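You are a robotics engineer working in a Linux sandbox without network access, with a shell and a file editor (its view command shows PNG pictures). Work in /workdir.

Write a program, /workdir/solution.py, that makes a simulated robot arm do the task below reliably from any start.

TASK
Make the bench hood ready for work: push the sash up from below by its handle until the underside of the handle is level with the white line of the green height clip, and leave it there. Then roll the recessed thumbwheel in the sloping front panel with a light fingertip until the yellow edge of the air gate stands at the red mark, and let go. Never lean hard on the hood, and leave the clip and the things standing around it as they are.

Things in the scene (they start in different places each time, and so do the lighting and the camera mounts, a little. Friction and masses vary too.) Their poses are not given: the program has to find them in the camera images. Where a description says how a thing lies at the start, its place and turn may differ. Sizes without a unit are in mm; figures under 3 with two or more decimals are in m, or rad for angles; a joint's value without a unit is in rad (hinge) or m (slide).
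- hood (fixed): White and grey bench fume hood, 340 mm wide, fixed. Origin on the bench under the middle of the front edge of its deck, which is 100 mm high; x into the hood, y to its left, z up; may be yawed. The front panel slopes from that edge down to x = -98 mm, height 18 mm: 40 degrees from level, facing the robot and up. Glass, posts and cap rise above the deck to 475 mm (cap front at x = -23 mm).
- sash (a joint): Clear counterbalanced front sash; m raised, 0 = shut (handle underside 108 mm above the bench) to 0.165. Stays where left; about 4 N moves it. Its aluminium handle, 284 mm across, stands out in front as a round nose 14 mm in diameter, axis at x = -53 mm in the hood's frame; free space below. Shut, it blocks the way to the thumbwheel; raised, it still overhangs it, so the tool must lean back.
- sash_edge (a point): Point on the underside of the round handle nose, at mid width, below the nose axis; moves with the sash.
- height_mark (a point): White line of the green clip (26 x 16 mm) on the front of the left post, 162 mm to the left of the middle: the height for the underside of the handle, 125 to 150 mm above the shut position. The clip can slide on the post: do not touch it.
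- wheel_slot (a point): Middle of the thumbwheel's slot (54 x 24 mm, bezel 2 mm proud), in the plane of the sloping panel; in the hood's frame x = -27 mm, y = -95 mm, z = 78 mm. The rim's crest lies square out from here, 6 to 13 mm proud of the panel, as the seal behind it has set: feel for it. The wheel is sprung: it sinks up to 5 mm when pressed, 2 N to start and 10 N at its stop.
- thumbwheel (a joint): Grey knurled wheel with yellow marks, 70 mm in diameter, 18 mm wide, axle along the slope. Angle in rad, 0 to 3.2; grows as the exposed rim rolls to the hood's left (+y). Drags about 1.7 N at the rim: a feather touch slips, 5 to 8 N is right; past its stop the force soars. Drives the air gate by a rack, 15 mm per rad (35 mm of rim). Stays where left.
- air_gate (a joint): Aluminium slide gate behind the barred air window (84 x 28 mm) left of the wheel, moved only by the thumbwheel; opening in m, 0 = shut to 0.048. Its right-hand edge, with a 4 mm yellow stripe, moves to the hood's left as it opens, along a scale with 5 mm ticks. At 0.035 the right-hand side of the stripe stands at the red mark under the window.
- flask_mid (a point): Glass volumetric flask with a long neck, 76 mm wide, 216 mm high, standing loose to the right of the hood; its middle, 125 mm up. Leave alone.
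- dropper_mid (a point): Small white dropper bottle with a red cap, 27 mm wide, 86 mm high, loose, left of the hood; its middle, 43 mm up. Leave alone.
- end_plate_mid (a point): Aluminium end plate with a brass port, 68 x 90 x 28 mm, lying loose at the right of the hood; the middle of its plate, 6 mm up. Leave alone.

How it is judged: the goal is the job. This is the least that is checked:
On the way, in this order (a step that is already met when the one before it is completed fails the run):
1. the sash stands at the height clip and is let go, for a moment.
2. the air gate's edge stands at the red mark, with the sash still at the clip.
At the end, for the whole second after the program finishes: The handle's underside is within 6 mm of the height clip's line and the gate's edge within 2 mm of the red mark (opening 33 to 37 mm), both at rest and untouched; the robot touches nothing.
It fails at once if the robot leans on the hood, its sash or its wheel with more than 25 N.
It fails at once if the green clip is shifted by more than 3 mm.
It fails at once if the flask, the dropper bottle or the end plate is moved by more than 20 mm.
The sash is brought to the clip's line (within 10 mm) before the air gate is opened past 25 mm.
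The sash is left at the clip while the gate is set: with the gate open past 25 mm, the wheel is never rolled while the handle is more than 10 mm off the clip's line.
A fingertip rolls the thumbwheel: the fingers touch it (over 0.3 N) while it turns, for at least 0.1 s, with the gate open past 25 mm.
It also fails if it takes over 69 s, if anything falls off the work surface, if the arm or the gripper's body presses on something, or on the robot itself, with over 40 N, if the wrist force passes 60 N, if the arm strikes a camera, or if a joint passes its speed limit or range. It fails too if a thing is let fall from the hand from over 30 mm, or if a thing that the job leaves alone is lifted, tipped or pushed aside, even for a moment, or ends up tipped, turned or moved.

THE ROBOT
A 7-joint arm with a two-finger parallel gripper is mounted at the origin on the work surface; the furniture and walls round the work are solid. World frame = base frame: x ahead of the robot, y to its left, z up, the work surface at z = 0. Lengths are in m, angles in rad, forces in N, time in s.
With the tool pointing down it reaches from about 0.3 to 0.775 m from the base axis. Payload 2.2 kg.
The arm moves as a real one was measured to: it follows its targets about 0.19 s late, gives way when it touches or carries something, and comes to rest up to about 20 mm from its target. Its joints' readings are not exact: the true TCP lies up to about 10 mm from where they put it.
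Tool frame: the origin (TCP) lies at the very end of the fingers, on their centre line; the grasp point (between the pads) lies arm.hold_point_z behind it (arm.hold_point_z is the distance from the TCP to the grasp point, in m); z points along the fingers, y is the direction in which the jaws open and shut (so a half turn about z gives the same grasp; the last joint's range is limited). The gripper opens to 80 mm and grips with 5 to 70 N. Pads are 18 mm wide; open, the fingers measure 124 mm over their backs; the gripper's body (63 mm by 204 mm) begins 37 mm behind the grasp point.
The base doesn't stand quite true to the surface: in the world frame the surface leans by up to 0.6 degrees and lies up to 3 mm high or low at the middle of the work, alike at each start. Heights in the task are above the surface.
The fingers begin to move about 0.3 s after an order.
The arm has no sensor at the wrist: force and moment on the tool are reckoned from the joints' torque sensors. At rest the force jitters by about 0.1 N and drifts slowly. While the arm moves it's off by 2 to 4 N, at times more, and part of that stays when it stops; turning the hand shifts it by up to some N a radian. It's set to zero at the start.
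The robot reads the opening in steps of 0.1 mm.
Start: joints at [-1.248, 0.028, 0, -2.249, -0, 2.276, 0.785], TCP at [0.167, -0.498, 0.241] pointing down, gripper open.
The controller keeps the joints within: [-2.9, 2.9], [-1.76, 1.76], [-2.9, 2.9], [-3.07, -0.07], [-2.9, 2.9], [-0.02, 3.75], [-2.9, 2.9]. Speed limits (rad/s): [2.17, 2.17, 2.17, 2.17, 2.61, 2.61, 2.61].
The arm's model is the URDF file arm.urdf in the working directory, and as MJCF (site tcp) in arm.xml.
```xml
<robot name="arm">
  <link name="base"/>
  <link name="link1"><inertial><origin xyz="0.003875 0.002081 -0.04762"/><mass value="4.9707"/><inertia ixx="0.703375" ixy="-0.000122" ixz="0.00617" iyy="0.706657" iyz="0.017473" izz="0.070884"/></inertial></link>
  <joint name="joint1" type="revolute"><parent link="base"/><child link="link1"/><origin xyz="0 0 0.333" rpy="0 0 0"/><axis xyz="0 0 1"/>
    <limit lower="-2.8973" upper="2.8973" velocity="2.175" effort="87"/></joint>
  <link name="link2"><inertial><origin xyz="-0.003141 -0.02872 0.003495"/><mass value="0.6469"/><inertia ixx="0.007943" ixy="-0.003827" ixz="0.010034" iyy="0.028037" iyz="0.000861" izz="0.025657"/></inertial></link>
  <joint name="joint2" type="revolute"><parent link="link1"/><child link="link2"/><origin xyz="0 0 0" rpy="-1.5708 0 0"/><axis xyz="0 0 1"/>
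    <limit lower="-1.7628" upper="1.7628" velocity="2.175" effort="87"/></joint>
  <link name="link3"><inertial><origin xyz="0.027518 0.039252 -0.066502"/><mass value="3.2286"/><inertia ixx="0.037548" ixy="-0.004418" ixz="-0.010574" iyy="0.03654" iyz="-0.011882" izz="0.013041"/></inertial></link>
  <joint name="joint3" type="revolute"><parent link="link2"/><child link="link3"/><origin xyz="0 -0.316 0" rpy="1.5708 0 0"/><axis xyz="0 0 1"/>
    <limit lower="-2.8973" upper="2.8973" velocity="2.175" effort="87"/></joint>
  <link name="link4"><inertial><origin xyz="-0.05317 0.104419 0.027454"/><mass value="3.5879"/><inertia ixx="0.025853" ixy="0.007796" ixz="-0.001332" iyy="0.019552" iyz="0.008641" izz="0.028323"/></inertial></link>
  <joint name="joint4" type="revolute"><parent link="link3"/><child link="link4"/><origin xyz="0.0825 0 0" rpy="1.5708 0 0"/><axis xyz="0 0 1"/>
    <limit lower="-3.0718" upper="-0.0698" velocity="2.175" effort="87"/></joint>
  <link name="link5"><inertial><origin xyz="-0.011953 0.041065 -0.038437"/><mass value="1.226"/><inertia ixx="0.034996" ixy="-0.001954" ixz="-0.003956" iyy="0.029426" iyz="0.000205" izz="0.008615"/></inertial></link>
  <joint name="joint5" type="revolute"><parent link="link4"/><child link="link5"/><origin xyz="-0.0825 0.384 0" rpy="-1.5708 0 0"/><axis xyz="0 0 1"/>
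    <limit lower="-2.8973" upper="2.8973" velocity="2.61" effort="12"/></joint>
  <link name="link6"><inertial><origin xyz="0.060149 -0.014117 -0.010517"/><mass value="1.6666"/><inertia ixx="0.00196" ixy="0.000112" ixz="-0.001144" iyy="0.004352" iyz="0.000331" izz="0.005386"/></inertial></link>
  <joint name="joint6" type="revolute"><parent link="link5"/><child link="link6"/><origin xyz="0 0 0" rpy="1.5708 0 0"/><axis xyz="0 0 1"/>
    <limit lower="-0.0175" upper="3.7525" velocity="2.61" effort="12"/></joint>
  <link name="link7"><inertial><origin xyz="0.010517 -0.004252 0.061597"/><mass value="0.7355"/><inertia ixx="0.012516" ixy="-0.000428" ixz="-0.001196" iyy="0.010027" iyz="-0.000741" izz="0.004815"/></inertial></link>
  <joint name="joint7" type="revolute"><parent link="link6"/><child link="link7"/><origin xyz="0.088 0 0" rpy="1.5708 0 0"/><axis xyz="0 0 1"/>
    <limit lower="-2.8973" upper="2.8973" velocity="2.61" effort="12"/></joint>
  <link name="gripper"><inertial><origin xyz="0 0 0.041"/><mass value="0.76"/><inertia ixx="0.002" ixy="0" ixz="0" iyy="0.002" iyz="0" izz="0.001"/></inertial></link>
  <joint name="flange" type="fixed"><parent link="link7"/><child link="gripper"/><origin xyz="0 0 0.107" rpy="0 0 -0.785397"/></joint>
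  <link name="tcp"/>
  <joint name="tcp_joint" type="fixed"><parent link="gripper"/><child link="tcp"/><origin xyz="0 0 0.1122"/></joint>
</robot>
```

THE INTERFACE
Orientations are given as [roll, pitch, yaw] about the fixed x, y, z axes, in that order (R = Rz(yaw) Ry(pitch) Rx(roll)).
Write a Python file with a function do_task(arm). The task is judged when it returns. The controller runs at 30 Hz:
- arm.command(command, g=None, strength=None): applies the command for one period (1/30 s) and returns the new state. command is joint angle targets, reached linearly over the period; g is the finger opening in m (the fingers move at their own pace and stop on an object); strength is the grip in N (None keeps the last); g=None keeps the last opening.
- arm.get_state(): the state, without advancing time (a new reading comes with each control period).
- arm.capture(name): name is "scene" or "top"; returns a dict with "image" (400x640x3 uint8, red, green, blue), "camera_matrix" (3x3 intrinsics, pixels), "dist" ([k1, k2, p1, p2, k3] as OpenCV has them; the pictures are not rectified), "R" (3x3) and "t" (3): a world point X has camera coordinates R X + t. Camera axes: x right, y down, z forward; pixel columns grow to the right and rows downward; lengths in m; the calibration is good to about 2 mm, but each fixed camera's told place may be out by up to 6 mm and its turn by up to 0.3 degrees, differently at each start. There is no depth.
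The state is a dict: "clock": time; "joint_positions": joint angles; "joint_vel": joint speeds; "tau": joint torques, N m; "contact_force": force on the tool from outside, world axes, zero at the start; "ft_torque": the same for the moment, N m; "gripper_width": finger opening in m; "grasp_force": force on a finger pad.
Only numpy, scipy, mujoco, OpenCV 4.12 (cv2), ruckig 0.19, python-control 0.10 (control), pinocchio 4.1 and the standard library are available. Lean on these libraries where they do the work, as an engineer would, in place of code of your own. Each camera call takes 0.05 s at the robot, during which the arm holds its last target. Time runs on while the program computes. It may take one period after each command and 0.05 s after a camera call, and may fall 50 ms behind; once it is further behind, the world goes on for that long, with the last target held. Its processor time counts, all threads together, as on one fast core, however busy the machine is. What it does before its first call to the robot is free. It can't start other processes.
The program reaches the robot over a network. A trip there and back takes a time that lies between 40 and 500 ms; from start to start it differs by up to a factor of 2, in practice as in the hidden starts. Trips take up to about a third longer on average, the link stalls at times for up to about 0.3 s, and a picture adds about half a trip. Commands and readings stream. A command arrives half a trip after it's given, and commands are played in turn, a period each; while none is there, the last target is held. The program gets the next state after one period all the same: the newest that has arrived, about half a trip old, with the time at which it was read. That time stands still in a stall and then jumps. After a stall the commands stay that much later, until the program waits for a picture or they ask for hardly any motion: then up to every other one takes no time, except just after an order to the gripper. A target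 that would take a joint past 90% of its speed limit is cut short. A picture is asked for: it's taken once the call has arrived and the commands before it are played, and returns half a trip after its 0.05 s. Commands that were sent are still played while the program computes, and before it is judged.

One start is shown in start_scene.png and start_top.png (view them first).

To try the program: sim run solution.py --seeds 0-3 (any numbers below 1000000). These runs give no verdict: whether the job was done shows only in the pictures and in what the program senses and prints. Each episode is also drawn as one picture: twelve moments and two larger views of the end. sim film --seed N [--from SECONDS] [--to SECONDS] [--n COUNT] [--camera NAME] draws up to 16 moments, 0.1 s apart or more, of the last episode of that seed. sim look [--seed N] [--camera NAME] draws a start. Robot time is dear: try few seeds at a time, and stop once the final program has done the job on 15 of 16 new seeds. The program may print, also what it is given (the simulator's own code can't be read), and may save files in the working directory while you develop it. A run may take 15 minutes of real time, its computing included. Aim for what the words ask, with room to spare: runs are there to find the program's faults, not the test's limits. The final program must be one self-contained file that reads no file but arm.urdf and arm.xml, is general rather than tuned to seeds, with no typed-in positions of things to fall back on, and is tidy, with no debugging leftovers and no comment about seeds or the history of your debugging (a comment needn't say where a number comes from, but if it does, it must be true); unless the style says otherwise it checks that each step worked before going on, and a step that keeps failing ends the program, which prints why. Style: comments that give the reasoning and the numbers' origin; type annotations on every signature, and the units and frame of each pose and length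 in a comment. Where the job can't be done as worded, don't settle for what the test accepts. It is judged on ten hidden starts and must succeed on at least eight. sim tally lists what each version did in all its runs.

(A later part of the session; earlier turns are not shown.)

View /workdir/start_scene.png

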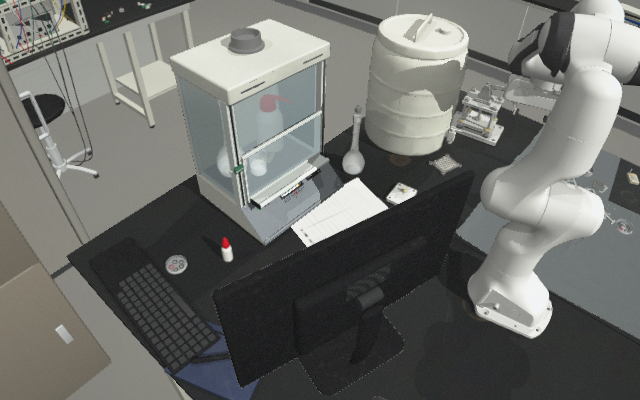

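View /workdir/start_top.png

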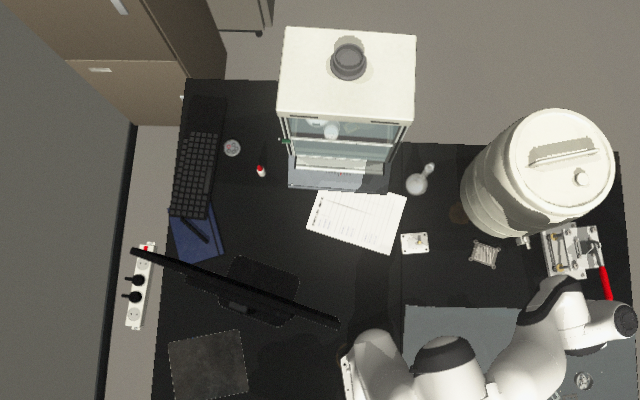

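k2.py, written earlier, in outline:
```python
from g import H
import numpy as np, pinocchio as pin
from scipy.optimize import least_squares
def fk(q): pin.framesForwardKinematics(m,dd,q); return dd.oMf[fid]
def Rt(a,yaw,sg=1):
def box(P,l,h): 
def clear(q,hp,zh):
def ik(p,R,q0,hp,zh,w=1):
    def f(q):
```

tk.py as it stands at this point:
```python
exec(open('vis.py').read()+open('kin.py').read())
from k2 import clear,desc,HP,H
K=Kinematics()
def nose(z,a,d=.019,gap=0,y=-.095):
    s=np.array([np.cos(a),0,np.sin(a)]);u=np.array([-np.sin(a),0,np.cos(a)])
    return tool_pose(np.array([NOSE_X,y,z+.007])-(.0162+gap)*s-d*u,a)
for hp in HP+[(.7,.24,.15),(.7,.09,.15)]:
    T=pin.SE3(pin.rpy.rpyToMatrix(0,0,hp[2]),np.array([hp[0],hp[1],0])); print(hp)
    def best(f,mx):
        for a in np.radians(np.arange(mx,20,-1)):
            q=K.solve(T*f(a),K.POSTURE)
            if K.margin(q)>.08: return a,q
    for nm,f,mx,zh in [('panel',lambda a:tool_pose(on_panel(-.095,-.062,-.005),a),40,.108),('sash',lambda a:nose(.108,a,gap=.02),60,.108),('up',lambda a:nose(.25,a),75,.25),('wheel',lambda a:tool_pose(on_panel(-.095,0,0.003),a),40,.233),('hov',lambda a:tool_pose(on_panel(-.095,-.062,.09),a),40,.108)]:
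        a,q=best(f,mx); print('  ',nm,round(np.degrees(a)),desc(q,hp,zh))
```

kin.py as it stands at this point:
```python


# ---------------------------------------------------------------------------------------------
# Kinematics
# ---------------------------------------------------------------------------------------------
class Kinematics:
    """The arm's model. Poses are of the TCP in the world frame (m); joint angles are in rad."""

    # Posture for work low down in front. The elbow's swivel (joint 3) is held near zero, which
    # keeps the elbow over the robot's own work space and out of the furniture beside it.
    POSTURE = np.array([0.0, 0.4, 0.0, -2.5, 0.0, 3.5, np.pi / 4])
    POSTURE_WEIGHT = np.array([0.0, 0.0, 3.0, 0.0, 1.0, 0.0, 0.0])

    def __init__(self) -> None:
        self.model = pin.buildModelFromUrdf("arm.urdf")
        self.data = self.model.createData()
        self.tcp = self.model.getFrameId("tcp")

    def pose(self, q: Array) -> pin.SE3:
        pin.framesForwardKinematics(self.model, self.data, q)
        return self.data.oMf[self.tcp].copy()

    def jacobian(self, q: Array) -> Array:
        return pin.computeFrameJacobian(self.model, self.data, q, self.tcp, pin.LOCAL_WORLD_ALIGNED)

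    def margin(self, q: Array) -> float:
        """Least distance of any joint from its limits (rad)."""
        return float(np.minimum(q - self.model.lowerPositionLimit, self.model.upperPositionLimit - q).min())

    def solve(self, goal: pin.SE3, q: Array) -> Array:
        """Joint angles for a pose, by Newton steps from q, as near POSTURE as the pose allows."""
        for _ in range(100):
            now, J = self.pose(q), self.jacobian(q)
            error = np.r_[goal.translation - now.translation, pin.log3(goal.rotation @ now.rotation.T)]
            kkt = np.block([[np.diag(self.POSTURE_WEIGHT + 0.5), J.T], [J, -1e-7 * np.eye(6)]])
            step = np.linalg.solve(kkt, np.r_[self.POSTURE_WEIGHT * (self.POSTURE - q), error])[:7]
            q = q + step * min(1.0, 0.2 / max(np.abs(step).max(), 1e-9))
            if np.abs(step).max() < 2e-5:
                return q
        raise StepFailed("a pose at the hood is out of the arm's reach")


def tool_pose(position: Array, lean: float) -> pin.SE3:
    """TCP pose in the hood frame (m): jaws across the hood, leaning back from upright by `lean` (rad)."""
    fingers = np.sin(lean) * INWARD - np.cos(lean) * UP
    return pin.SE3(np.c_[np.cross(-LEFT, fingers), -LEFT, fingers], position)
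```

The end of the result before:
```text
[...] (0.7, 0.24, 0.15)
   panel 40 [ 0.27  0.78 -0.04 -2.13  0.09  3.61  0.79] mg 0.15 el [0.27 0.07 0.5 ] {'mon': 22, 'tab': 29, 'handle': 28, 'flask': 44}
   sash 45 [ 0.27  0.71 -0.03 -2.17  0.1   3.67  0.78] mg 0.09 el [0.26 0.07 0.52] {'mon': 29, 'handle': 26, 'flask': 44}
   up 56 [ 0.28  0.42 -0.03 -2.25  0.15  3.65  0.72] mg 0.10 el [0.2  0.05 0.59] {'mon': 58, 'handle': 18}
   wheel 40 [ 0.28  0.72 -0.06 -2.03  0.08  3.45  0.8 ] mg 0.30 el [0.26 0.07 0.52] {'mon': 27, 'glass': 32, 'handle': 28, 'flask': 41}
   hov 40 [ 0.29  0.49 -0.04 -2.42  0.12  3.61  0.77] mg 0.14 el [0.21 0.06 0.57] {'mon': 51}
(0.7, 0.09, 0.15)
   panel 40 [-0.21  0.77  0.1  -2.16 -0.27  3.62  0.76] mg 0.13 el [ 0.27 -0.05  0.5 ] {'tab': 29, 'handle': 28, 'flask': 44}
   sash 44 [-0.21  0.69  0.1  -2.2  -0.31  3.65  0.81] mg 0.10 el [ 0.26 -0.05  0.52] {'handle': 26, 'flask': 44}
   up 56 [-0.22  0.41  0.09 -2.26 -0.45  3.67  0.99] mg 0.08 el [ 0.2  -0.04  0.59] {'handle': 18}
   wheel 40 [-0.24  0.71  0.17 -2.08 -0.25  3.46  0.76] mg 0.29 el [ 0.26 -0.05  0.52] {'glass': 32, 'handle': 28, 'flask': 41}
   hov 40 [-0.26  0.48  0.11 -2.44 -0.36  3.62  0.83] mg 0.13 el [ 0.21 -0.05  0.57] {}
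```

```bash
cd /workdir; cat > tk.py <<'E'
exec(open('vis.py').read()+open('kin.py').read())
from k2 import clear,desc,HP,H,dd
import sys
K=Kinematics()
def tool_pose(position,lean):
    fingers = np.sin(lean) * INWARD - np.cos(lean) * UP
    return pin.SE3(np.c_[np.cross(LEFT, fingers), LEFT, fingers], position)
def nose(z,a,d=.019,gap=0,y=-.0):
    s=np.array([np.cos(a),0,np.sin(a)]);u=np.array([-np.sin(a),0,np.cos(a)])
    return tool_pose(np.array([NOSE_X,y,z+.007])-(.0162+gap)*s-d*u,a)
K.POSTURE=np.array([-1.2,1.3,1.25,-2.4,-2.4,2.2,-.8]);K.POSTURE_WEIGHT=np.array([0,1,0,0,1.,0,0])
R=np.radians
for hp in HP+[(.7,.24,.15),(.7,.09,.15)]:
    T=pin.SE3(pin.rpy.rpyToMatrix(0,0,hp[2]),np.array([hp[0],hp[1],0])); print(hp)
    for nm,P,zh in [('panel',tool_pose(on_panel(-.06,-.062,-.005),R(45)),.108),('sash50',nose(.108,R(50),gap=.02,y=-.04),.108),('sash60',nose(.108,R(60),gap=.02,y=-.04),.108),('up55',nose(.25,R(55),y=-.04),.25),('wheel',tool_pose(on_panel(-.095,0,0.003),R(40)),.233)]:
        q=K.solve(T*P,K.POSTURE); c=clear(q,hp,zh); print('  ',nm,desc(q,hp,zh),int(1e3*c['flask'][:35].min()),int(1e3*c['handle'][:30].min()))
E
python tk.py
```

```text
(0.54, 0.09, -0.15)
   panel [-1.44  1.23  1.13 -2.65 -2.7   2.07 -0.55] mg 0.19 el [ 0.11 -0.3   0.41] {'tab': 24, 'handle': 34} 94 117
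   sash50 [-1.43  1.22  1.23 -2.69 -2.69  2.   -0.52] mg 0.20 el [ 0.12 -0.29  0.42] {'handle': 27} 112 135
   sash60 [-1.35  1.12  1.16 -2.7  -2.91  1.94 -0.31] mg -0.01 el [ 0.14 -0.27  0.44] {'tab': 48, 'handle': 28} 122 135
   up55 [-1.65  1.31  1.67 -2.77 -2.37  1.94 -0.78] mg 0.30 el [ 0.06 -0.31  0.42] {'handle': 18} 164 136
   wheel [-1.58  1.29  1.28 -2.58 -2.43  2.15 -0.86] mg 0.46 el [ 0.08 -0.31  0.4 ] {'glass': 32, 'handle': 28, 'flask': 41} 45 54
(0.54, 0.09, 0.15)
   panel [-1.59  1.34  1.09 -2.53 -2.73  2.42 -0.98] mg 0.17 el [ 0.07 -0.32  0.37] {'tab': 24, 'handle': 34} 114 124
   sash50 [-1.59  1.33  1.17 -2.59 -2.76  2.38 -0.91] mg 0.13 el [ 0.07 -0.32  0.38] {'handle': 27} 125 138
   sash60 [-1.6   1.38  1.12 -2.58 -3.08  2.38 -0.75] mg -0.18 el [ 0.06 -0.32  0.36] {'tab': 32, 'handle': 28} 129 138
   up55 [-1.76  1.3   1.58 -2.68 -2.38  2.37 -1.09] mg 0.39 el [ 0.02 -0.31  0.42] {'handle': 18} 166 136
   wheel [-1.58  1.3   1.22 -2.44 -2.35  2.46 -1.23] mg 0.46 el [ 0.08 -0.31  0.39] {'glass': 32, 'handle': 28, 'flask': 41} 66 54
(0.54, 0.24, 0.15)
   panel [-1.11  1.25  1.13 -2.51 -2.66  2.16 -0.62] mg 0.24 el [ 0.21 -0.24  0.4 ] {'tab': 24, 'handle': 34} 96 118
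   sash50 [-1.1   1.24  1.22 -2.55 -2.67  2.09 -0.59] mg 0.23 el [ 0.21 -0.24  0.41] {'handle': 27} 113 136
   sash60 [-1.04  1.17  1.15 -2.56 -2.9   2.04 -0.38] mg -0.00 el [ 0.22 -0.22  0.43] {'mon': 57, 'tab': 48, 'handle': 28} 122 135
   up55 [-1.29  1.3   1.62 -2.63 -2.39  2.01 -0.83] mg 0.44 el [ 0.16 -0.27  0.42] {'handle': 18} 165 136
   wheel [-1.21  1.3   1.27 -2.43 -2.38  2.21 -0.92] mg 0.46 el [ 0.18 -0.26  0.39] {'glass': 32, 'handle': 28, 'flask': 41} 48 54
(0.54, 0.24, -0.15)
   panel [-0.94  1.25  1.18 -2.55 -2.51  1.8  -0.33] mg 0.39 el [ 0.24 -0.2   0.4 ] {'mon': 48, 'tab': 24, 'handle': 34} 60 112
   sash50 [-0.92  1.25  1.27 -2.56 -2.5   1.71 -0.34] mg 0.40 el [ 0.25 -0.2   0.41] {'mon': 40, 'handle': 27} 76 135
   sash60 [-0.83  1.16  1.19 -2.57 -2.64  1.64 -0.19] mg 0.25 el [ 0.26 -0.17  0.43] {'mon': 21, 'tab': 48, 'handle': 28} 80 135
   up55 [-1.09  1.34  1.67 -2.63 -2.32  1.56 -0.59] mg 0.42 el [ 0.22 -0.23  0.41] {'mon': 41, 'handle': 18} 151 135
   wheel [-1.15  1.32  1.32 -2.53 -2.36  1.87 -0.6 ] mg 0.45 el [ 0.2  -0.25  0.39] {'glass': 32, 'handle': 28, 'flask': 40} 40 46
(0.62, 0.16, 0)
   panel [-1.16  1.26  1.13 -2.36 -2.6   2.21 -0.65] mg 0.30 el [ 0.19 -0.26  0.39] {'tab': 24, 'handle': 34} 98 119
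   sash50 [-1.16  1.25  1.21 -2.39 -2.62  2.15 -0.62] mg 0.28 el [ 0.2  -0.25  0.4 ] {'handle': 27} 114 136
   sash60 [-1.1   1.19  1.15 -2.4  -2.86  2.11 -0.41] mg 0.04 el [ 0.21 -0.24  0.42] {'tab': 48, 'handle': 28} 122 135
   up55 [-1.33  1.3   1.58 -2.47 -2.38  2.05 -0.87] mg 0.46 el [ 0.15 -0.28  0.42] {'handle': 18} 165 136
   wheel [-1.25  1.32  1.26 -2.27 -2.33  2.25 -0.96] mg 0.45 el [ 0.17 -0.27  0.39] {'glass': 32, 'handle': 28, 'flask': 41} 50 54
(0.7, 0.09, 0)
   panel [-1.15  1.29  1.09 -2.09 -2.52  2.43 -0.82] mg 0.38 el [ 0.2  -0.26  0.38] {'tab': 24, 'handle': 34} 105 124
   sash50 [-1.16  1.28  1.17 -2.13 -2.57  2.37 -0.78] mg 0.33 el [ 0.19 -0.26  0.39] {'handle': 27} 119 138
   sash60 [-1.14  1.27  1.13 -2.14 -2.86  2.35 -0.54] mg 0.03 el [ 0.2  -0.25  0.39] {'tab': 48, 'handle': 28} 124 136
   up55 [-1.31  1.31  1.5  -2.22 -2.35  2.25 -1.03] mg 0.45 el [ 0.16 -0.28  0.41] {'handle': 18} 166 136
   wheel [-1.2   1.36  1.22 -1.99 -2.21  2.4  -1.19] mg 0.40 el [ 0.19 -0.27  0.37] {'glass': 32, 'handle': 28, 'flask': 41} 64 54
(0.7, 0.24, -0.15)
   panel [-0.76  1.29  1.14 -2.07 -2.41  2.05 -0.53] mg 0.47 el [ 0.28 -0.16  0.39] {'tab': 24, 'handle': 34} 94 116
   sash50 [-0.75  1.28  1.2  -2.07 -2.44  1.98 -0.52] mg 0.45 el [ 0.28 -0.16  0.4 ] {'handle': 27} 112 135
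   sash60 [-0.68  1.19  1.11 -2.08 -2.61  1.96 -0.33] mg 0.29 el [ 0.29 -0.13  0.42] {'tab': 48, 'handle': 28} 122 135
   up55 [-0.89  1.32  1.54 -2.15 -2.36  1.81 -0.75] mg 0.44 el [ 0.26 -0.19  0.41] {'handle': 18} 163 136
   wheel [-0.89  1.37  1.28 -2.01 -2.26  2.05 -0.81] mg 0.39 el [ 0.26 -0.2   0.37] {'glass': 32, 'handle': 28, 'flask': 41} 44 54
(0.7, 0.24, 0.15)
   panel [-0.84  1.29  1.08 -1.99 -2.47  2.41 -0.79] mg 0.43 el [ 0.26 -0.19  0.38] {'tab': 24, 'handle': 34} 104 124
   sash50 [-0.85  1.28  1.16 -2.03 -2.52  2.35 -0.75] mg 0.38 el [ 0.26 -0.18  0.39] {'handle': 27} 118 138
   sash60 [-0.82  1.24  1.1  -2.03 -2.8   2.33 -0.49] mg 0.10 el [ 0.27 -0.18  0.4 ] {'tab': 48, 'handle': 28} 123 136
   up55 [-1.01  1.32  1.49 -2.11 -2.35  2.21 -1.  ] mg 0.45 el [ 0.23 -0.22  0.41] {'handle': 18} 166 136
   wheel [-0.92  1.39  1.23 -1.9  -2.19  2.36 -1.17] mg 0.38 el [ 0.25 -0.2   0.36] {'glass': 32, 'handle': 28, 'flask': 41} 62 54
(0.7, 0.09, 0.15)
   panel [-1.16  1.31  1.07 -2.01 -2.48  2.61 -1.  ] mg 0.42 el [ 0.19 -0.26  0.38] {'tab': 24, 'handle': 34} 116 124
   sash50 [-1.18  1.31  1.15 -2.06 -2.55  2.56 -0.95] mg 0.35 el [ 0.19 -0.26  0.38] {'tab': 59, 'handle': 27} 127 138
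   sash60 [-1.21  1.4   1.16 -2.06 -2.89  2.55 -0.75] mg 0.01 el [ 0.18 -0.27  0.35] {'tab': 32, 'handle': 28} 129 138
   up55 [-1.33  1.31  1.46 -2.16 -2.29  2.44 -1.2 ] mg 0.45 el [ 0.15 -0.28  0.4 ] {'handle': 18} 168 136
   wheel [-1.19  1.4   1.21 -1.92 -2.11  2.51 -1.44] mg 0.36 el [ 0.19 -0.27  0.36] {'glass': 32, 'handle': 28, 'flask': 41} 81 54
```

```bash
cd /workdir; python - <<'E'
s=open('kin.py').read()
a=s.index("    # Posture for work"); b=s.index("    def __init__")
s=s[:a]+'''    # Elbow out to the right, wrist turned over. With the elbow up, joint 6 runs out at about 33 degrees
    # of lean at a near hood and the forearm comes close to the monitor on the left.
    POSTURE = np.array([-1.2, 1.3, 1.25, -2.4, -2.4, 2.2, -0.8])
    POSTURE_WEIGHT = np.array([0.0, 1.0, 0.0, 0.0, 1.0, 0.0, 0.0])

'''+s[b:]
s=s.replace("np.cross(-LEFT, fingers), -LEFT","np.cross(LEFT, fingers), LEFT")
open('kin.py','w').write(s)
E
cat > tp.py <<'E'
exec(open('vis.py').read()+open('kin.py').read())
import k2
from k2 import HP,box,dd
from scipy.interpolate import CubicSpline
k2.SP.append((7,np.linspace((0,0,.17),(0,0,.21),5),.015)); k2.RAD=np.r_[k2.RAD,[.015]*5]
K=Kinematics(); R=np.radians
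q0=np.array([-1.248, 0.028, 0, -2.249, -0, 2.276, 0.785])
HP=HP+[(.7,.09,.15)]
G=[K.solve(pin.SE3(pin.rpy.rpyToMatrix(0,0,hp[2]),np.array([hp[0],hp[1],0]))*tool_pose(on_panel(-.04,-.062,.06),R(50)),K.POSTURE) for hp in HP]
print(np.round(G,2))
def cl(q,hp):
    c=k2.clear(q,hp,.108); P=np.vstack([p@dd.oMi[j].rotation.T+dd.oMi[j].translation for j,p,r in k2.SP])
    c['fix']=box(P,(.27,-.75,0),(.47,-.48,.21))-k2.RAD; c['right']=box(P,(-.3,-.8,0),(.45,-.15,.08))-k2.RAD; c['base']=c['base']+.03
    return {k:v.min() for k,v in c.items()}
def path(v,g,n=14): return CubicSpline([0,.5,1],[q0,v,g])(np.linspace(0,1,n))
def f(v):
    r=[]
    for hp,g in zip(HP,G):
        Q=path(v,g)
        for q in Q[1:-1]: r+= [max(0,.09-x) for x in cl(q,hp).values()]+[max(0,.15-K.margin(q))]
    return np.r_[r,.03*(v-(q0+np.mean(G,0))/2)]
v=least_squares(f,np.array([-1.2,.4,.9,-2.4,-1.2,2.2,0]),max_nfev=25).x.round(2); print(v)
for hp,g in zip(HP,G):
    Q=path(v,g,40); c=[cl(q,hp) for q in Q]; print(hp,{k:int(1e3*min(x[k] for x in c)) for k in c[0]},round(min(K.margin(q) for q in Q),2))
print(np.round([K.pose(q).translation for q in path(v,G[0],12)],2))
E
python tp.py
```

```text
[[-1.52  1.19  1.25 -2.85 -2.71  1.94 -0.49]
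 [-1.78  1.34  1.16 -2.75 -2.81  2.37 -0.97]
 [-1.2   1.22  1.25 -2.71 -2.69  2.02 -0.57]
 [-0.93  1.26  1.31 -2.69 -2.48  1.6  -0.29]
 [-1.26  1.24  1.25 -2.56 -2.65  2.08 -0.6 ]
 [-1.29  1.28  1.21 -2.32 -2.61  2.3  -0.76]
 [-0.81  1.27  1.25 -2.24 -2.45  1.88 -0.48]
 [-1.34  1.32  1.19 -2.25 -2.6   2.5  -0.96]]
[-2.75  0.19  2.36 -2.87 -1.21  1.35  0.31]
(0.54, 0.09, -0.15) {'mon': 34, 'bar': 63, 'tab': 44, 'cap': 147, 'glass': 42, 'handle': 18, 'flask': -1, 'base': 65, 'fix': 67, 'right': 81} 0.13
(0.54, 0.09, 0.15) {'mon': 91, 'bar': 59, 'tab': 44, 'cap': 178, 'glass': 84, 'handle': 36, 'flask': 33, 'base': 72, 'fix': 68, 'right': 51} 0.09
(0.54, 0.24, 0.15) {'mon': 28, 'bar': 75, 'tab': 44, 'cap': 148, 'glass': 59, 'handle': 23, 'flask': 5, 'base': 74, 'fix': 66, 'right': 79} 0.15
(0.54, 0.24, -0.15) {'mon': -10, 'bar': 82, 'tab': 44, 'cap': 102, 'glass': 0, 'handle': 11, 'flask': 12, 'base': 75, 'fix': 66, 'right': 75} 0.14
(0.62, 0.16, 0) {'mon': 93, 'bar': 77, 'tab': 44, 'cap': 131, 'glass': 67, 'handle': 30, 'flask': 23, 'base': 81, 'fix': 66, 'right': 77} 0.15
(0.7, 0.09, 0) {'mon': 96, 'bar': 70, 'tab': 44, 'cap': 134, 'glass': 81, 'handle': 46, 'flask': 57, 'base': 79, 'fix': 65, 'right': 75} 0.15
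(0.7, 0.24, -0.15) {'mon': 91, 'bar': 97, 'tab': 44, 'cap': 79, 'glass': 45, 'handle': 35, 'flask': 35, 'base': 80, 'fix': 65, 'right': 69} 0.14
(0.7, 0.09, 0.15) {'mon': 96, 'bar': 58, 'tab': 44, 'cap': 147, 'glass': 89, 'handle': 47, 'flask': 75, 'base': 75, 'fix': 65, 'right': 50} 0.15
[[ 0.17 -0.5   0.24]
 [ 0.17 -0.36  0.19]
 [ 0.13 -0.27  0.17]
 [ 0.09 -0.23  0.18]
 [ 0.07 -0.24  0.21]
 [ 0.09 -0.26  0.23]
 [ 0.14 -0.28  0.25]
 [ 0.21 -0.28  0.27]
 [ 0.28 -0.27  0.28]
 [ 0.37 -0.22  0.27]
 [ 0.43 -0.12  0.21]
 [ 0.42  0.07  0.08]]
```

```bash
cd /workdir; sed -i 's/tool_pose(on_panel(-.04,-.062,.06),R(50))/tool_pose(np.array([-.11,-.04,.27]),R(50))/' tp.py; sed -i 's/\.03\*(v-/.06*(v-/' tp.py; cat >> tp.py <<'E'
for hp,g in zip(HP,G):
    T=pin.SE3(pin.rpy.rpyToMatrix(0,0,hp[2]),np.array([hp[0],hp[1],0]))
    Q=[K.solve(T*tool_pose(p,R(50)),g) for p in np.linspace([-.11,-.04,.27],on_panel(-.04,-.062,.035),10)]
    c=[cl(q,hp) for q in Q]; print(hp,{k:int(1e3*min(x[k] for x in c)) for k in c[0]},round(min(K.margin(q) for q in Q),2))
E
python tp.py
```

```text
[[-1.76  1.41  1.89 -2.92 -2.09  1.82 -0.88]
 [-2.    1.34  1.77 -2.86 -2.06  2.31 -1.29]
 [-1.42  1.39  1.82 -2.79 -2.14  1.89 -0.94]
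 [-1.07  1.46  1.86 -2.73 -2.12  1.36 -0.63]
 [-1.45  1.38  1.76 -2.64 -2.17  1.91 -0.97]
 [-1.47  1.37  1.67 -2.42 -2.17  2.09 -1.15]
 [-0.95  1.4   1.7  -2.3  -2.23  1.63 -0.81]
 [-1.52  1.38  1.63 -2.37 -2.1   2.27 -1.35]]
[-2.66  0.36  2.06 -2.69 -0.98  1.24 -0.14]
(0.54, 0.09, -0.15) {'mon': 38, 'bar': 77, 'tab': 142, 'cap': 119, 'glass': 68, 'handle': 148, 'flask': 53, 'base': 81, 'fix': 67, 'right': 92} 0.15
(0.54, 0.09, 0.15) {'mon': 93, 'bar': 71, 'tab': 143, 'cap': 146, 'glass': 90, 'handle': 148, 'flask': 85, 'base': 95, 'fix': 66, 'right': 93} 0.2
(0.54, 0.24, 0.15) {'mon': 29, 'bar': 89, 'tab': 139, 'cap': 119, 'glass': 83, 'handle': 149, 'flask': 71, 'base': 111, 'fix': 67, 'right': 89} 0.24
(0.54, 0.24, -0.15) {'mon': -12, 'bar': 97, 'tab': 134, 'cap': 62, 'glass': 23, 'handle': 149, 'flask': 90, 'base': 120, 'fix': 68, 'right': 84} 0.24
(0.62, 0.16, 0) {'mon': 93, 'bar': 92, 'tab': 135, 'cap': 117, 'glass': 87, 'handle': 149, 'flask': 90, 'base': 131, 'fix': 66, 'right': 85} 0.24
(0.7, 0.09, 0) {'mon': 100, 'bar': 73, 'tab': 131, 'cap': 130, 'glass': 90, 'handle': 149, 'flask': 124, 'base': 126, 'fix': 65, 'right': 81} 0.24
(0.7, 0.24, -0.15) {'mon': 100, 'bar': 86, 'tab': 124, 'cap': 69, 'glass': 71, 'handle': 149, 'flask': 116, 'base': 125, 'fix': 66, 'right': 74} 0.23
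(0.7, 0.09, 0.15) {'mon': 100, 'bar': 66, 'tab': 132, 'cap': 142, 'glass': 90, 'handle': 149, 'flask': 137, 'base': 124, 'fix': 65, 'right': 82} 0.23
[[ 0.17 -0.5   0.24]
 [ 0.15 -0.39  0.19]
 [ 0.12 -0.3   0.18]
 [ 0.08 -0.26  0.19]
 [ 0.07 -0.25  0.22]
 [ 0.08 -0.26  0.24]
 [ 0.1  -0.28  0.26]
 [ 0.16 -0.29  0.28]
 [ 0.23 -0.28  0.29]
 [ 0.31 -0.23  0.29]
 [ 0.4  -0.12  0.28]
 [ 0.43  0.07  0.27]]
(0.54, 0.09, -0.15) {'mon': 38, 'bar': 177, 'tab': 25, 'cap': 151, 'glass': 77, 'handle': 31, 'flask': 108, 'base': 82, 'fix': 221, 'right': 108} 0.15
(0.54, 0.09, 0.15) {'mon': 93, 'bar': 205, 'tab': 25, 'cap': 151, 'glass': 77, 'handle': 31, 'flask': 108, 'base': 99, 'fix': 177, 'right': 39} 0.05
(0.54, 0.24, 0.15) {'mon': 29, 'bar': 146, 'tab': 25, 'cap': 151, 'glass': 77, 'handle': 31, 'flask': 108, 'base': 126, 'fix': 203, 'right': 137} 0.17
(0.54, 0.24, -0.15) {'mon': -12, 'bar': 160, 'tab': 25, 'cap': 151, 'glass': 77, 'handle': 31, 'flask': 79, 'base': 143, 'fix': 216, 'right': 184} 0.3
(0.62, 0.16, 0) {'mon': 93, 'bar': 129, 'tab': 25, 'cap': 151, 'glass': 77, 'handle': 31, 'flask': 108, 'base': 175, 'fix': 202, 'right': 122} 0.22
(0.7, 0.09, 0) {'mon': 155, 'bar': 108, 'tab': 25, 'cap': 151, 'glass': 77, 'handle': 31, 'flask': 108, 'base': 244, 'fix': 194, 'right': 72} 0.26
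(0.7, 0.24, -0.15) {'mon': 122, 'bar': 142, 'tab': 25, 'cap': 151, 'glass': 77, 'handle': 31, 'flask': 108, 'base': 280, 'fix': 239, 'right': 183} 0.36
(0.7, 0.09, 0.15) {'mon': 159, 'bar': 100, 'tab': 25, 'cap': 151, 'glass': 77, 'handle': 31, 'flask': 108, 'base': 254, 'fix': 175, 'right': 39} 0.27
```

```bash
cd /workdir; cat > tp2.py <<'E'
s=open('tp.py').read(); exec(s[:s.index('G=[')]); exec(s[s.index('def cl('):s.index('def path')].replace('hp):','hp,zh=.108):').replace('hp,.108','hp,zh'))
def nose(z,a,d=.019,gap=0,y=-.0):
    s=np.array([np.cos(a),0,np.sin(a)]);u=np.array([-np.sin(a),0,np.cos(a)])
    return tool_pose(np.array([NOSE_X,y,z+.007])-(.0162+gap)*s-d*u,a)
for q2 in (1.0,1.3,1.55):
 K.POSTURE[1]=q2
 for y,a in ((-.095,50),(-.095,45),(-.06,45)):
  print(q2,y,a)
  for nm,P,zh in [('entry',tool_pose(np.array([-.095,y,.25]),R(40)),.108),('mid',tool_pose(np.array([-.095,y,.13]),R(40)),.108),('panel',tool_pose(on_panel(y,-.06,0),R(40)),.108),('sash',nose(.108,R(a),gap=.02,y=y),.108),('up',nose(.258,R(a),y=y),.258),('wheel',tool_pose(on_panel(-.115,0,0.003),R(40)),.233)]:
    c=[]
    for hp in HP:
        q=K.solve(pin.SE3(pin.rpy.rpyToMatrix(0,0,hp[2]),np.array([hp[0],hp[1],0]))*P,K.POSTURE); x=cl(q,hp,zh); x['mg']=K.margin(q)/10; x['fl2']=k2.clear(q,hp,zh)['flask'][:35].min(); x['h2']=k2.clear(q,hp,zh)['handle'][:30].min(); c.append(x)
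    print('   ',nm,{k:int(1e3*min(x[k] for x in c)) for k in c[0] if min(x[k] for x in c)<.06})
E
python tp2.py
```

```text
1.0 -0.095 50
    entry {'mon': 23, 'mg': 23}
    mid {'mon': 43, 'handle': 28, 'flask': 54, 'mg': 27}
    panel {'tab': 0, 'glass': 51, 'handle': 29, 'flask': 45, 'right': 19, 'mg': 30, 'fl2': 55}
    sash {'mon': 48, 'tab': 35, 'glass': 41, 'handle': 11, 'flask': 44, 'right': 21, 'mg': 10}
    up {'mon': 58, 'glass': 28, 'handle': -8, 'mg': 32}
    wheel {'tab': 41, 'glass': 7, 'handle': 28, 'flask': 21, 'right': 48, 'mg': 48, 'fl2': 28, 'h2': 44}
1.0 -0.095 45
    entry {'mon': 23, 'mg': 23}
    mid {'mon': 43, 'handle': 28, 'flask': 54, 'mg': 27}
    panel {'tab': 0, 'glass': 51, 'handle': 29, 'flask': 45, 'right': 19, 'mg': 30, 'fl2': 55}
    sash {'tab': 37, 'glass': 44, 'handle': 11, 'flask': 44, 'right': 37, 'mg': 26}
    up {'mon': 59, 'glass': 30, 'handle': -8, 'mg': 34}
    wheel {'tab': 41, 'glass': 7, 'handle': 28, 'flask': 21, 'right': 48, 'mg': 48, 'fl2': 28, 'h2': 44}
1.0 -0.06 45
    entry {'mon': 22, 'mg': 25}
    mid {'mon': 41, 'handle': 28, 'mg': 29}
    panel {'tab': 0, 'glass': 51, 'handle': 29, 'right': 36, 'mg': 29}
    sash {'mon': 54, 'tab': 37, 'glass': 44, 'handle': 11, 'right': 53, 'mg': 25}
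    up {'mon': 57, 'glass': 30, 'handle': -8, 'mg': 35}
    wheel {'tab': 41, 'glass': 7, 'handle': 28, 'flask': 21, 'right': 48, 'mg': 48, 'fl2': 28, 'h2': 44}
1.3 -0.095 50
    entry {'mon': 17, 'mg': 21}
    mid {'mon': 31, 'handle': 28, 'flask': 54, 'mg': 24}
    panel {'tab': 0, 'glass': 51, 'handle': 29, 'flask': 45, 'right': 21, 'mg': 30, 'fl2': 59}
    sash {'mon': 48, 'tab': 35, 'glass': 41, 'handle': 11, 'flask': 44, 'right': 15, 'mg': 13}
    up {'mon': 50, 'glass': 28, 'handle': -8, 'mg': 29}
    wheel {'tab': 41, 'glass': 7, 'handle': 28, 'flask': 21, 'right': 48, 'mg': 34, 'fl2': 28, 'h2': 50}
1.3 -0.095 45
    entry {'mon': 17, 'mg': 21}
    mid {'mon': 31, 'handle': 28, 'flask': 54, 'mg': 24}
    panel {'tab': 0, 'glass': 51, 'handle': 29, 'flask': 45, 'right': 21, 'mg': 30, 'fl2': 59}
    sash {'tab': 37, 'glass': 44, 'handle': 11, 'flask': 44, 'right': 35, 'mg': 27}
    up {'mon': 51, 'glass': 30, 'handle': -8, 'mg': 29}
    wheel {'tab': 41, 'glass': 7, 'handle': 28, 'flask': 21, 'right': 48, 'mg': 34, 'fl2': 28, 'h2': 50}
1.3 -0.06 45
    entry {'mon': 16, 'mg': 23}
    mid {'mon': 30, 'handle': 28, 'mg': 25}
    panel {'tab': 0, 'glass': 51, 'handle': 29, 'right': 42, 'mg': 33}
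    sash {'mon': 54, 'tab': 37, 'glass': 44, 'handle': 11, 'right': 53, 'mg': 30}
    up {'mon': 49, 'glass': 30, 'handle': -8, 'mg': 31}
    wheel {'tab': 41, 'glass': 7, 'handle': 28, 'flask': 21, 'right': 48, 'mg': 34, 'fl2': 28, 'h2': 50}
1.55 -0.095 50
    entry {'mon': 11, 'mg': 3}
    mid {'mon': 22, 'handle': 28, 'flask': 54, 'mg': 13}
    panel {'mon': 53, 'tab': 0, 'glass': 51, 'handle': 29, 'flask': 45, 'right': 23, 'mg': 18}
    sash {'mon': 48, 'tab': 35, 'glass': 41, 'handle': 11, 'flask': 44, 'right': 25, 'mg': 9}
    up {'mon': 42, 'glass': 28, 'handle': -8, 'mg': 13}
    wheel {'tab': 41, 'glass': 7, 'handle': 28, 'flask': 21, 'right': 48, 'mg': 12, 'fl2': 31, 'h2': 54}
1.55 -0.095 45
    entry {'mon': 11, 'mg': 3}
    mid {'mon': 22, 'handle': 28, 'flask': 54, 'mg': 13}
    panel {'mon': 53, 'tab': 0, 'glass': 51, 'handle': 29, 'flask': 45, 'right': 23, 'mg': 18}
    sash {'mon': 51, 'tab': 37, 'glass': 44, 'handle': 11, 'flask': 44, 'right': 40, 'mg': 20}
    up {'mon': 44, 'glass': 30, 'handle': -8, 'mg': 7}
    wheel {'tab': 41, 'glass': 7, 'handle': 28, 'flask': 21, 'right': 48, 'mg': 12, 'fl2': 31, 'h2': 54}
1.55 -0.06 45
    entry {'mon': 9, 'mg': 3}
    mid {'mon': 21, 'handle': 28, 'mg': 15}
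    panel {'mon': 52, 'tab': 0, 'glass': 51, 'handle': 29, 'flask': 46, 'right': 52, 'mg': 19, 'fl2': 46}
    sash {'mon': 49, 'tab': 37, 'glass': 44, 'handle': 11, 'mg': 21}
    up {'mon': 42, 'glass': 30, 'handle': -8, 'mg': 9}
    wheel {'tab': 41, 'glass': 7, 'handle': 28, 'flask': 21, 'right': 48, 'mg': 12, 'fl2': 31, 'h2': 54}
```

```bash
cd /workdir; sed -i 's/POSTURE = np.array(\[-1.2, 1.3,/POSTURE = np.array([-1.2, 1.0,/' kin.py; sed -i 's/np.array(\[-.11,-.04,.27\]),R(50)/np.array([-.08,-.06,.25]),R(40)/; s/tool_pose(p,R(50))/tool_pose(p,R(40))/; s/\[-.11,-.04,.27\],on_panel(-.04,-.062,.035)/[-.08,-.06,.25],[-.10,-.06,.09]/; s/\.06\*(v-/.1*(v-/' tp.py; python tp.py
```

```text
[[-1.8   1.17  1.87 -2.77 -1.87  2.07 -0.95]
 [-1.9   1.14  1.75 -2.71 -1.82  2.38 -1.38]
 [-1.42  1.16  1.78 -2.63 -1.9   2.09 -1.01]
 [-1.21  1.23  1.83 -2.62 -1.88  1.7  -0.67]
 [-1.43  1.18  1.7  -2.48 -1.92  2.09 -1.05]
 [-1.39  1.22  1.6  -2.25 -1.9   2.19 -1.27]
 [-0.97  1.24  1.63 -2.17 -1.97  1.82 -0.88]
 [-1.41  1.25  1.57 -2.21 -1.83  2.28 -1.5 ]]
[-1.22 -0.58  0.51 -2.8  -1.55  3.6  -0.13]
(0.54, 0.09, -0.15) {'mon': 72, 'bar': 91, 'tab': 37, 'cap': 65, 'glass': 58, 'handle': 70, 'flask': 39, 'base': 85, 'fix': 80, 'right': 72} 0.15
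(0.54, 0.09, 0.15) {'mon': 82, 'bar': 84, 'tab': 55, 'cap': 113, 'glass': 58, 'handle': 68, 'flask': 110, 'base': 95, 'fix': 80, 'right': 73} 0.15
(0.54, 0.24, 0.15) {'mon': 64, 'bar': 85, 'tab': 49, 'cap': 120, 'glass': 58, 'handle': 72, 'flask': 90, 'base': 101, 'fix': 80, 'right': 97} 0.15
(0.54, 0.24, -0.15) {'mon': 33, 'bar': 92, 'tab': 40, 'cap': 120, 'glass': 58, 'handle': 59, 'flask': 12, 'base': 101, 'fix': 80, 'right': 99} 0.14
(0.62, 0.16, 0) {'mon': 83, 'bar': 83, 'tab': 63, 'cap': 120, 'glass': 58, 'handle': 82, 'flask': 113, 'base': 106, 'fix': 80, 'right': 97} 0.15
(0.7, 0.09, 0) {'mon': 83, 'bar': 78, 'tab': 94, 'cap': 120, 'glass': 58, 'handle': 98, 'flask': 114, 'base': 108, 'fix': 80, 'right': 111} 0.15
(0.7, 0.24, -0.15) {'mon': 81, 'bar': 84, 'tab': 97, 'cap': 120, 'glass': 58, 'handle': 98, 'flask': 79, 'base': 108, 'fix': 80, 'right': 132} 0.14
(0.7, 0.09, 0.15) {'mon': 83, 'bar': 78, 'tab': 102, 'cap': 120, 'glass': 58, 'handle': 99, 'flask': 114, 'base': 108, 'fix': 80, 'right': 115} 0.15
[[ 0.17 -0.5   0.24]
 [ 0.22 -0.52  0.39]
 [ 0.3  -0.45  0.49]
 [ 0.36 -0.34  0.51]
 [ 0.4  -0.24  0.46]
 [ 0.4  -0.17  0.36]
 [ 0.38 -0.12  0.26]
 [ 0.35 -0.08  0.17]
 [ 0.32 -0.03  0.1 ]
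 [ 0.32  0.03  0.07]
 [ 0.38  0.08  0.12]
 [ 0.45  0.04  0.25]]
(0.54, 0.09, -0.15) {'mon': 79, 'bar': 197, 'tab': 52, 'cap': 120, 'glass': 58, 'handle': 27, 'flask': 84, 'base': 120, 'fix': 280, 'right': 113} 0.28
(0.54, 0.09, 0.15) {'mon': 124, 'bar': 187, 'tab': 52, 'cap': 120, 'glass': 58, 'handle': 27, 'flask': 84, 'base': 141, 'fix': 246, 'right': 75} 0.36
(0.54, 0.24, 0.15) {'mon': 72, 'bar': 163, 'tab': 52, 'cap': 120, 'glass': 58, 'handle': 27, 'flask': 84, 'base': 164, 'fix': 253, 'right': 177} 0.42
(0.54, 0.24, -0.15) {'mon': 35, 'bar': 175, 'tab': 52, 'cap': 120, 'glass': 58, 'handle': 27, 'flask': 84, 'base': 161, 'fix': 245, 'right': 232} 0.41
(0.62, 0.16, 0) {'mon': 135, 'bar': 145, 'tab': 52, 'cap': 120, 'glass': 58, 'handle': 27, 'flask': 84, 'base': 212, 'fix': 245, 'right': 148} 0.57
(0.7, 0.09, 0) {'mon': 145, 'bar': 116, 'tab': 52, 'cap': 120, 'glass': 58, 'handle': 27, 'flask': 84, 'base': 281, 'fix': 227, 'right': 101} 0.55
(0.7, 0.24, -0.15) {'mon': 123, 'bar': 140, 'tab': 52, 'cap': 120, 'glass': 58, 'handle': 27, 'flask': 84, 'base': 301, 'fix': 259, 'right': 232} 0.52
(0.7, 0.09, 0.15) {'mon': 142, 'bar': 103, 'tab': 52, 'cap': 120, 'glass': 58, 'handle': 27, 'flask': 84, 'base': 292, 'fix': 219, 'right': 77} 0.51
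```

```bash
cd /workdir; cat > tp3.py <<'E'
s=open('tp.py').read(); exec(s[:s.index('def path')])
from scipy.interpolate import BPoly
def path(v,g,n=14): return BPoly(np.vstack([q0,v.reshape(-1,7),g])[:,None,:],[0,1])(np.linspace(0,1,n))
def f(v):
    r=[]
    for hp,g in list(zip(HP,G))[:6]:
        Q=path(v,g)
        for i,q in enumerate(Q[1:-1]):
            r+= [max(0,.1-x) for x in cl(q,hp).values()]+[.3*max(0,.3-K.margin(q)),max(0,.245+.06*np.sin(np.pi*(i+1)/13)-K.pose(q).translation[2])]
    return np.r_[r,.06*np.diff(np.vstack([q0,v.reshape(-1,7),np.mean(G,0)]),axis=0).ravel()]
for v0 in ([-1.3,0,.5,-2.5,-.3,2.2,.5,-1.5,.8,1.6,-2.5,-1.3,2,-.6],[-1.8,0,1,-2.5,0,2.2,.5,-1.9,.8,1.9,-2.5,-1.3,1.8,-.6]):
  r=least_squares(f,np.array(v0,float),max_nfev=20); v=r.x.round(2); print(r.cost,v.tolist())
  for hp,g in zip(HP,G):
    Q=path(v,g,40); c=[cl(q,hp) for q in Q]; print(hp,{k:int(1e3*min(x[k] for x in c)) for k in c[0]},round(min(K.margin(q) for q in Q),2))
  print(np.round([K.pose(q).translation for q in path(v,G[0],12)],2).tolist(), np.abs(np.diff(path(v,G[0],101),axis=0)).max(0)*100)
E
python tp3.py | tail -20
```

```text
0.05117271976539561 [-2.78, -0.46, 1.37, -2.31, -1.0, 0.53, -0.15, -2.9, 1.04, 2.9, -2.92, -1.38, 0.62, -0.98]
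(0.54, 0.09, -0.15) {'mon': 79, 'bar': 97, 'tab': 188, 'cap': 107, 'glass': 56, 'handle': 122, 'flask': 57, 'base': 111, 'fix': 80, 'right': 138} 0.28
(0.54, 0.09, 0.15) {'mon': 93, 'bar': 96, 'tab': 180, 'cap': 120, 'glass': 58, 'handle': 122, 'flask': 80, 'base': 123, 'fix': 80, 'right': 130} 0.32
(0.54, 0.24, 0.15) {'mon': 72, 'bar': 90, 'tab': 190, 'cap': 106, 'glass': 58, 'handle': 122, 'flask': 69, 'base': 137, 'fix': 80, 'right': 140} 0.36
(0.54, 0.24, -0.15) {'mon': 35, 'bar': 90, 'tab': 197, 'cap': 66, 'glass': 20, 'handle': 122, 'flask': 78, 'base': 139, 'fix': 80, 'right': 147} 0.37
(0.62, 0.16, 0) {'mon': 93, 'bar': 87, 'tab': 193, 'cap': 107, 'glass': 58, 'handle': 122, 'flask': 84, 'base': 160, 'fix': 80, 'right': 143} 0.43
(0.7, 0.09, 0) {'mon': 93, 'bar': 74, 'tab': 195, 'cap': 115, 'glass': 58, 'handle': 122, 'flask': 112, 'base': 186, 'fix': 80, 'right': 145} 0.44
(0.7, 0.24, -0.15) {'mon': 93, 'bar': 76, 'tab': 204, 'cap': 70, 'glass': 53, 'handle': 122, 'flask': 98, 'base': 193, 'fix': 80, 'right': 154} 0.49
(0.7, 0.09, 0.15) {'mon': 93, 'bar': 68, 'tab': 193, 'cap': 120, 'glass': 58, 'handle': 122, 'flask': 114, 'base': 190, 'fix': 80, 'right': 143} 0.43
[[0.17, -0.5, 0.24], [0.08, -0.42, 0.25], [0.02, -0.35, 0.27], [-0.0, -0.32, 0.29], [0.0, -0.31, 0.3], [0.04, -0.31, 0.31], [0.09, -0.32, 0.31], [0.16, -0.31, 0.31], [0.24, -0.28, 0.3], [0.33, -0.22, 0.3], [0.41, -0.11, 0.28], [0.45, 0.04, 0.25]] [4.55365908 2.06161244 4.13802359 0.87358667 2.98147286 5.18296809 2.80177462]
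0.05115969768444062 [-2.78, -0.46, 1.37, -2.31, -1.02, 0.53, -0.15, -2.9, 1.04, 2.89, -2.93, -1.39, 0.63, -0.98]
(0.54, 0.09, -0.15) {'mon': 79, 'bar': 98, 'tab': 187, 'cap': 108, 'glass': 56, 'handle': 122, 'flask': 56, 'base': 110, 'fix': 80, 'right': 137} 0.28
(0.54, 0.09, 0.15) {'mon': 93, 'bar': 97, 'tab': 179, 'cap': 120, 'glass': 58, 'handle': 122, 'flask': 79, 'base': 122, 'fix': 80, 'right': 129} 0.32
(0.54, 0.24, 0.15) {'mon': 72, 'bar': 92, 'tab': 189, 'cap': 107, 'glass': 58, 'handle': 122, 'flask': 68, 'base': 136, 'fix': 80, 'right': 139} 0.36
(0.54, 0.24, -0.15) {'mon': 35, 'bar': 91, 'tab': 196, 'cap': 67, 'glass': 20, 'handle': 122, 'flask': 77, 'base': 137, 'fix': 80, 'right': 146} 0.36
(0.62, 0.16, 0) {'mon': 93, 'bar': 88, 'tab': 193, 'cap': 108, 'glass': 58, 'handle': 122, 'flask': 84, 'base': 158, 'fix': 80, 'right': 143} 0.43
(0.7, 0.09, 0) {'mon': 93, 'bar': 74, 'tab': 195, 'cap': 116, 'glass': 58, 'handle': 122, 'flask': 111, 'base': 184, 'fix': 80, 'right': 145} 0.44
(0.7, 0.24, -0.15) {'mon': 93, 'bar': 77, 'tab': 204, 'cap': 71, 'glass': 53, 'handle': 122, 'flask': 97, 'base': 192, 'fix': 80, 'right': 154} 0.49
(0.7, 0.09, 0.15) {'mon': 93, 'bar': 69, 'tab': 192, 'cap': 120, 'glass': 58, 'handle': 122, 'flask': 114, 'base': 188, 'fix': 80, 'right': 142} 0.43
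[[0.17, -0.5, 0.24], [0.08, -0.42, 0.26], [0.02, -0.36, 0.27], [-0.01, -0.32, 0.29], [0.0, -0.31, 0.3], [0.04, -0.31, 0.3], [0.09, -0.32, 0.3], [0.16, -0.31, 0.3], [0.24, -0.28, 0.3], [0.33, -0.22, 0.3], [0.41, -0.11, 0.28], [0.45, 0.04, 0.25]] [4.55365908 2.06161244 4.13499659 0.88298567 3.04057586 5.18267109 2.80177462]
```

```bash
cd /workdir; sed -i 's/np.vstack(\[q0,v.reshape(-1,7),g\])\[:,None/np.vstack([q0,v[:7],v[7:]+.7*(g-K.POSTURE)-.7*(np.mean(G,0)-K.POSTURE),g])[:,None/' tp3.py; sed -i 's/\.7\*(g-K.POSTURE)-\.7\*(np.mean(G,0)-K.POSTURE)/g-np.mean(G,0)/' tp3.py;  echo "print((v[:7]-q0).round(2),(v[7:]-np.mean(G,0)).round(2))" >> tp3.py; python tp3.py | tail -11
```

```text
0.05844782559901908 [-2.55, -0.52, 1.25, -2.52, -0.14, -0.14, -0.13, -2.27, 1.27, 2.82, -2.38, -0.26, 0.21, -0.97]
(0.54, 0.09, -0.15) {'mon': 76, 'bar': 110, 'tab': 202, 'cap': 99, 'glass': 58, 'handle': 122, 'flask': 67, 'base': 93, 'fix': 80, 'right': 152} 0.3
(0.54, 0.09, 0.15) {'mon': 92, 'bar': 111, 'tab': 189, 'cap': 113, 'glass': 58, 'handle': 122, 'flask': 94, 'base': 96, 'fix': 80, 'right': 139} 0.36
(0.54, 0.24, 0.15) {'mon': 67, 'bar': 96, 'tab': 202, 'cap': 101, 'glass': 58, 'handle': 122, 'flask': 77, 'base': 106, 'fix': 80, 'right': 152} 0.44
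(0.54, 0.24, -0.15) {'mon': 34, 'bar': 94, 'tab': 202, 'cap': 83, 'glass': 49, 'handle': 122, 'flask': 75, 'base': 108, 'fix': 80, 'right': 152} 0.39
(0.62, 0.16, 0) {'mon': 92, 'bar': 85, 'tab': 202, 'cap': 97, 'glass': 58, 'handle': 122, 'flask': 88, 'base': 120, 'fix': 80, 'right': 152} 0.59
(0.7, 0.09, 0) {'mon': 93, 'bar': 57, 'tab': 203, 'cap': 97, 'glass': 58, 'handle': 122, 'flask': 105, 'base': 140, 'fix': 80, 'right': 153} 0.55
(0.7, 0.24, -0.15) {'mon': 93, 'bar': 55, 'tab': 203, 'cap': 75, 'glass': 57, 'handle': 122, 'flask': 91, 'base': 144, 'fix': 80, 'right': 153} 0.46
(0.7, 0.09, 0.15) {'mon': 93, 'bar': 48, 'tab': 203, 'cap': 104, 'glass': 58, 'handle': 122, 'flask': 113, 'base': 144, 'fix': 80, 'right': 153} 0.51
[[0.17, -0.5, 0.24], [0.12, -0.35, 0.24], [0.08, -0.23, 0.27], [0.07, -0.16, 0.32], [0.07, -0.14, 0.35], [0.07, -0.14, 0.37], [0.07, -0.15, 0.37], [0.1, -0.16, 0.34], [0.16, -0.17, 0.3], [0.27, -0.15, 0.28], [0.39, -0.09, 0.27], [0.45, 0.04, 0.25]] [3.86931595 2.21190671 3.95196404 0.80934615 4.82752179 7.16552398 2.7386172 ]
[-1.3  -0.55  1.25 -0.27 -0.14 -2.42 -0.92] [-0.83  0.07  1.1   0.1   1.62 -1.87  0.12]
```

```bash
cd /workdir; sed -i 's/-K.pose(q).translation\[2\])\]/-K.pose(q).translation[2]),max(0,.33-np.hypot(*K.pose(q).translation[:2]))]/' tp3.py; python tp3.py | tail -11
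```

```text
0.06535902209878687 [-2.72, -0.48, 1.37, -2.46, -1.45, 0.51, -0.4, -2.65, 1.11, 2.85, -2.74, -1.38, 0.37, -1.31]
(0.54, 0.09, -0.15) {'mon': 79, 'bar': 129, 'tab': 189, 'cap': 113, 'glass': 58, 'handle': 122, 'flask': 59, 'base': 96, 'fix': 80, 'right': 139} 0.24
(0.54, 0.09, 0.15) {'mon': 92, 'bar': 124, 'tab': 159, 'cap': 120, 'glass': 58, 'handle': 122, 'flask': 79, 'base': 115, 'fix': 80, 'right': 109} 0.28
(0.54, 0.24, 0.15) {'mon': 66, 'bar': 98, 'tab': 197, 'cap': 111, 'glass': 58, 'handle': 122, 'flask': 76, 'base': 135, 'fix': 80, 'right': 147} 0.36
(0.54, 0.24, -0.15) {'mon': 31, 'bar': 95, 'tab': 205, 'cap': 67, 'glass': 29, 'handle': 122, 'flask': 90, 'base': 138, 'fix': 80, 'right': 155} 0.37
(0.62, 0.16, 0) {'mon': 92, 'bar': 83, 'tab': 205, 'cap': 103, 'glass': 58, 'handle': 122, 'flask': 86, 'base': 177, 'fix': 80, 'right': 155} 0.49
(0.7, 0.09, 0) {'mon': 93, 'bar': 36, 'tab': 205, 'cap': 106, 'glass': 58, 'handle': 122, 'flask': 100, 'base': 224, 'fix': 80, 'right': 155} 0.55
(0.7, 0.24, -0.15) {'mon': 93, 'bar': 42, 'tab': 205, 'cap': 49, 'glass': 46, 'handle': 122, 'flask': 107, 'base': 223, 'fix': 80, 'right': 155} 0.52
(0.7, 0.09, 0.15) {'mon': 93, 'bar': 20, 'tab': 205, 'cap': 118, 'glass': 58, 'handle': 122, 'flask': 109, 'base': 228, 'fix': 80, 'right': 155} 0.51
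[[0.17, -0.5, 0.24], [0.07, -0.41, 0.25], [-0.01, -0.35, 0.27], [-0.03, -0.32, 0.3], [-0.01, -0.32, 0.32], [0.03, -0.32, 0.33], [0.08, -0.32, 0.33], [0.14, -0.31, 0.33], [0.21, -0.28, 0.32], [0.31, -0.23, 0.31], [0.4, -0.12, 0.28], [0.45, 0.04, 0.25]] [4.38045295 2.09625416 4.17755178 0.95705205 4.30414037 5.24957698 3.5425962 ]
[-1.47 -0.51  1.37 -0.21 -1.45 -1.77 -1.18] [-1.21 -0.09  1.13 -0.26  0.5  -1.71 -0.22]
```

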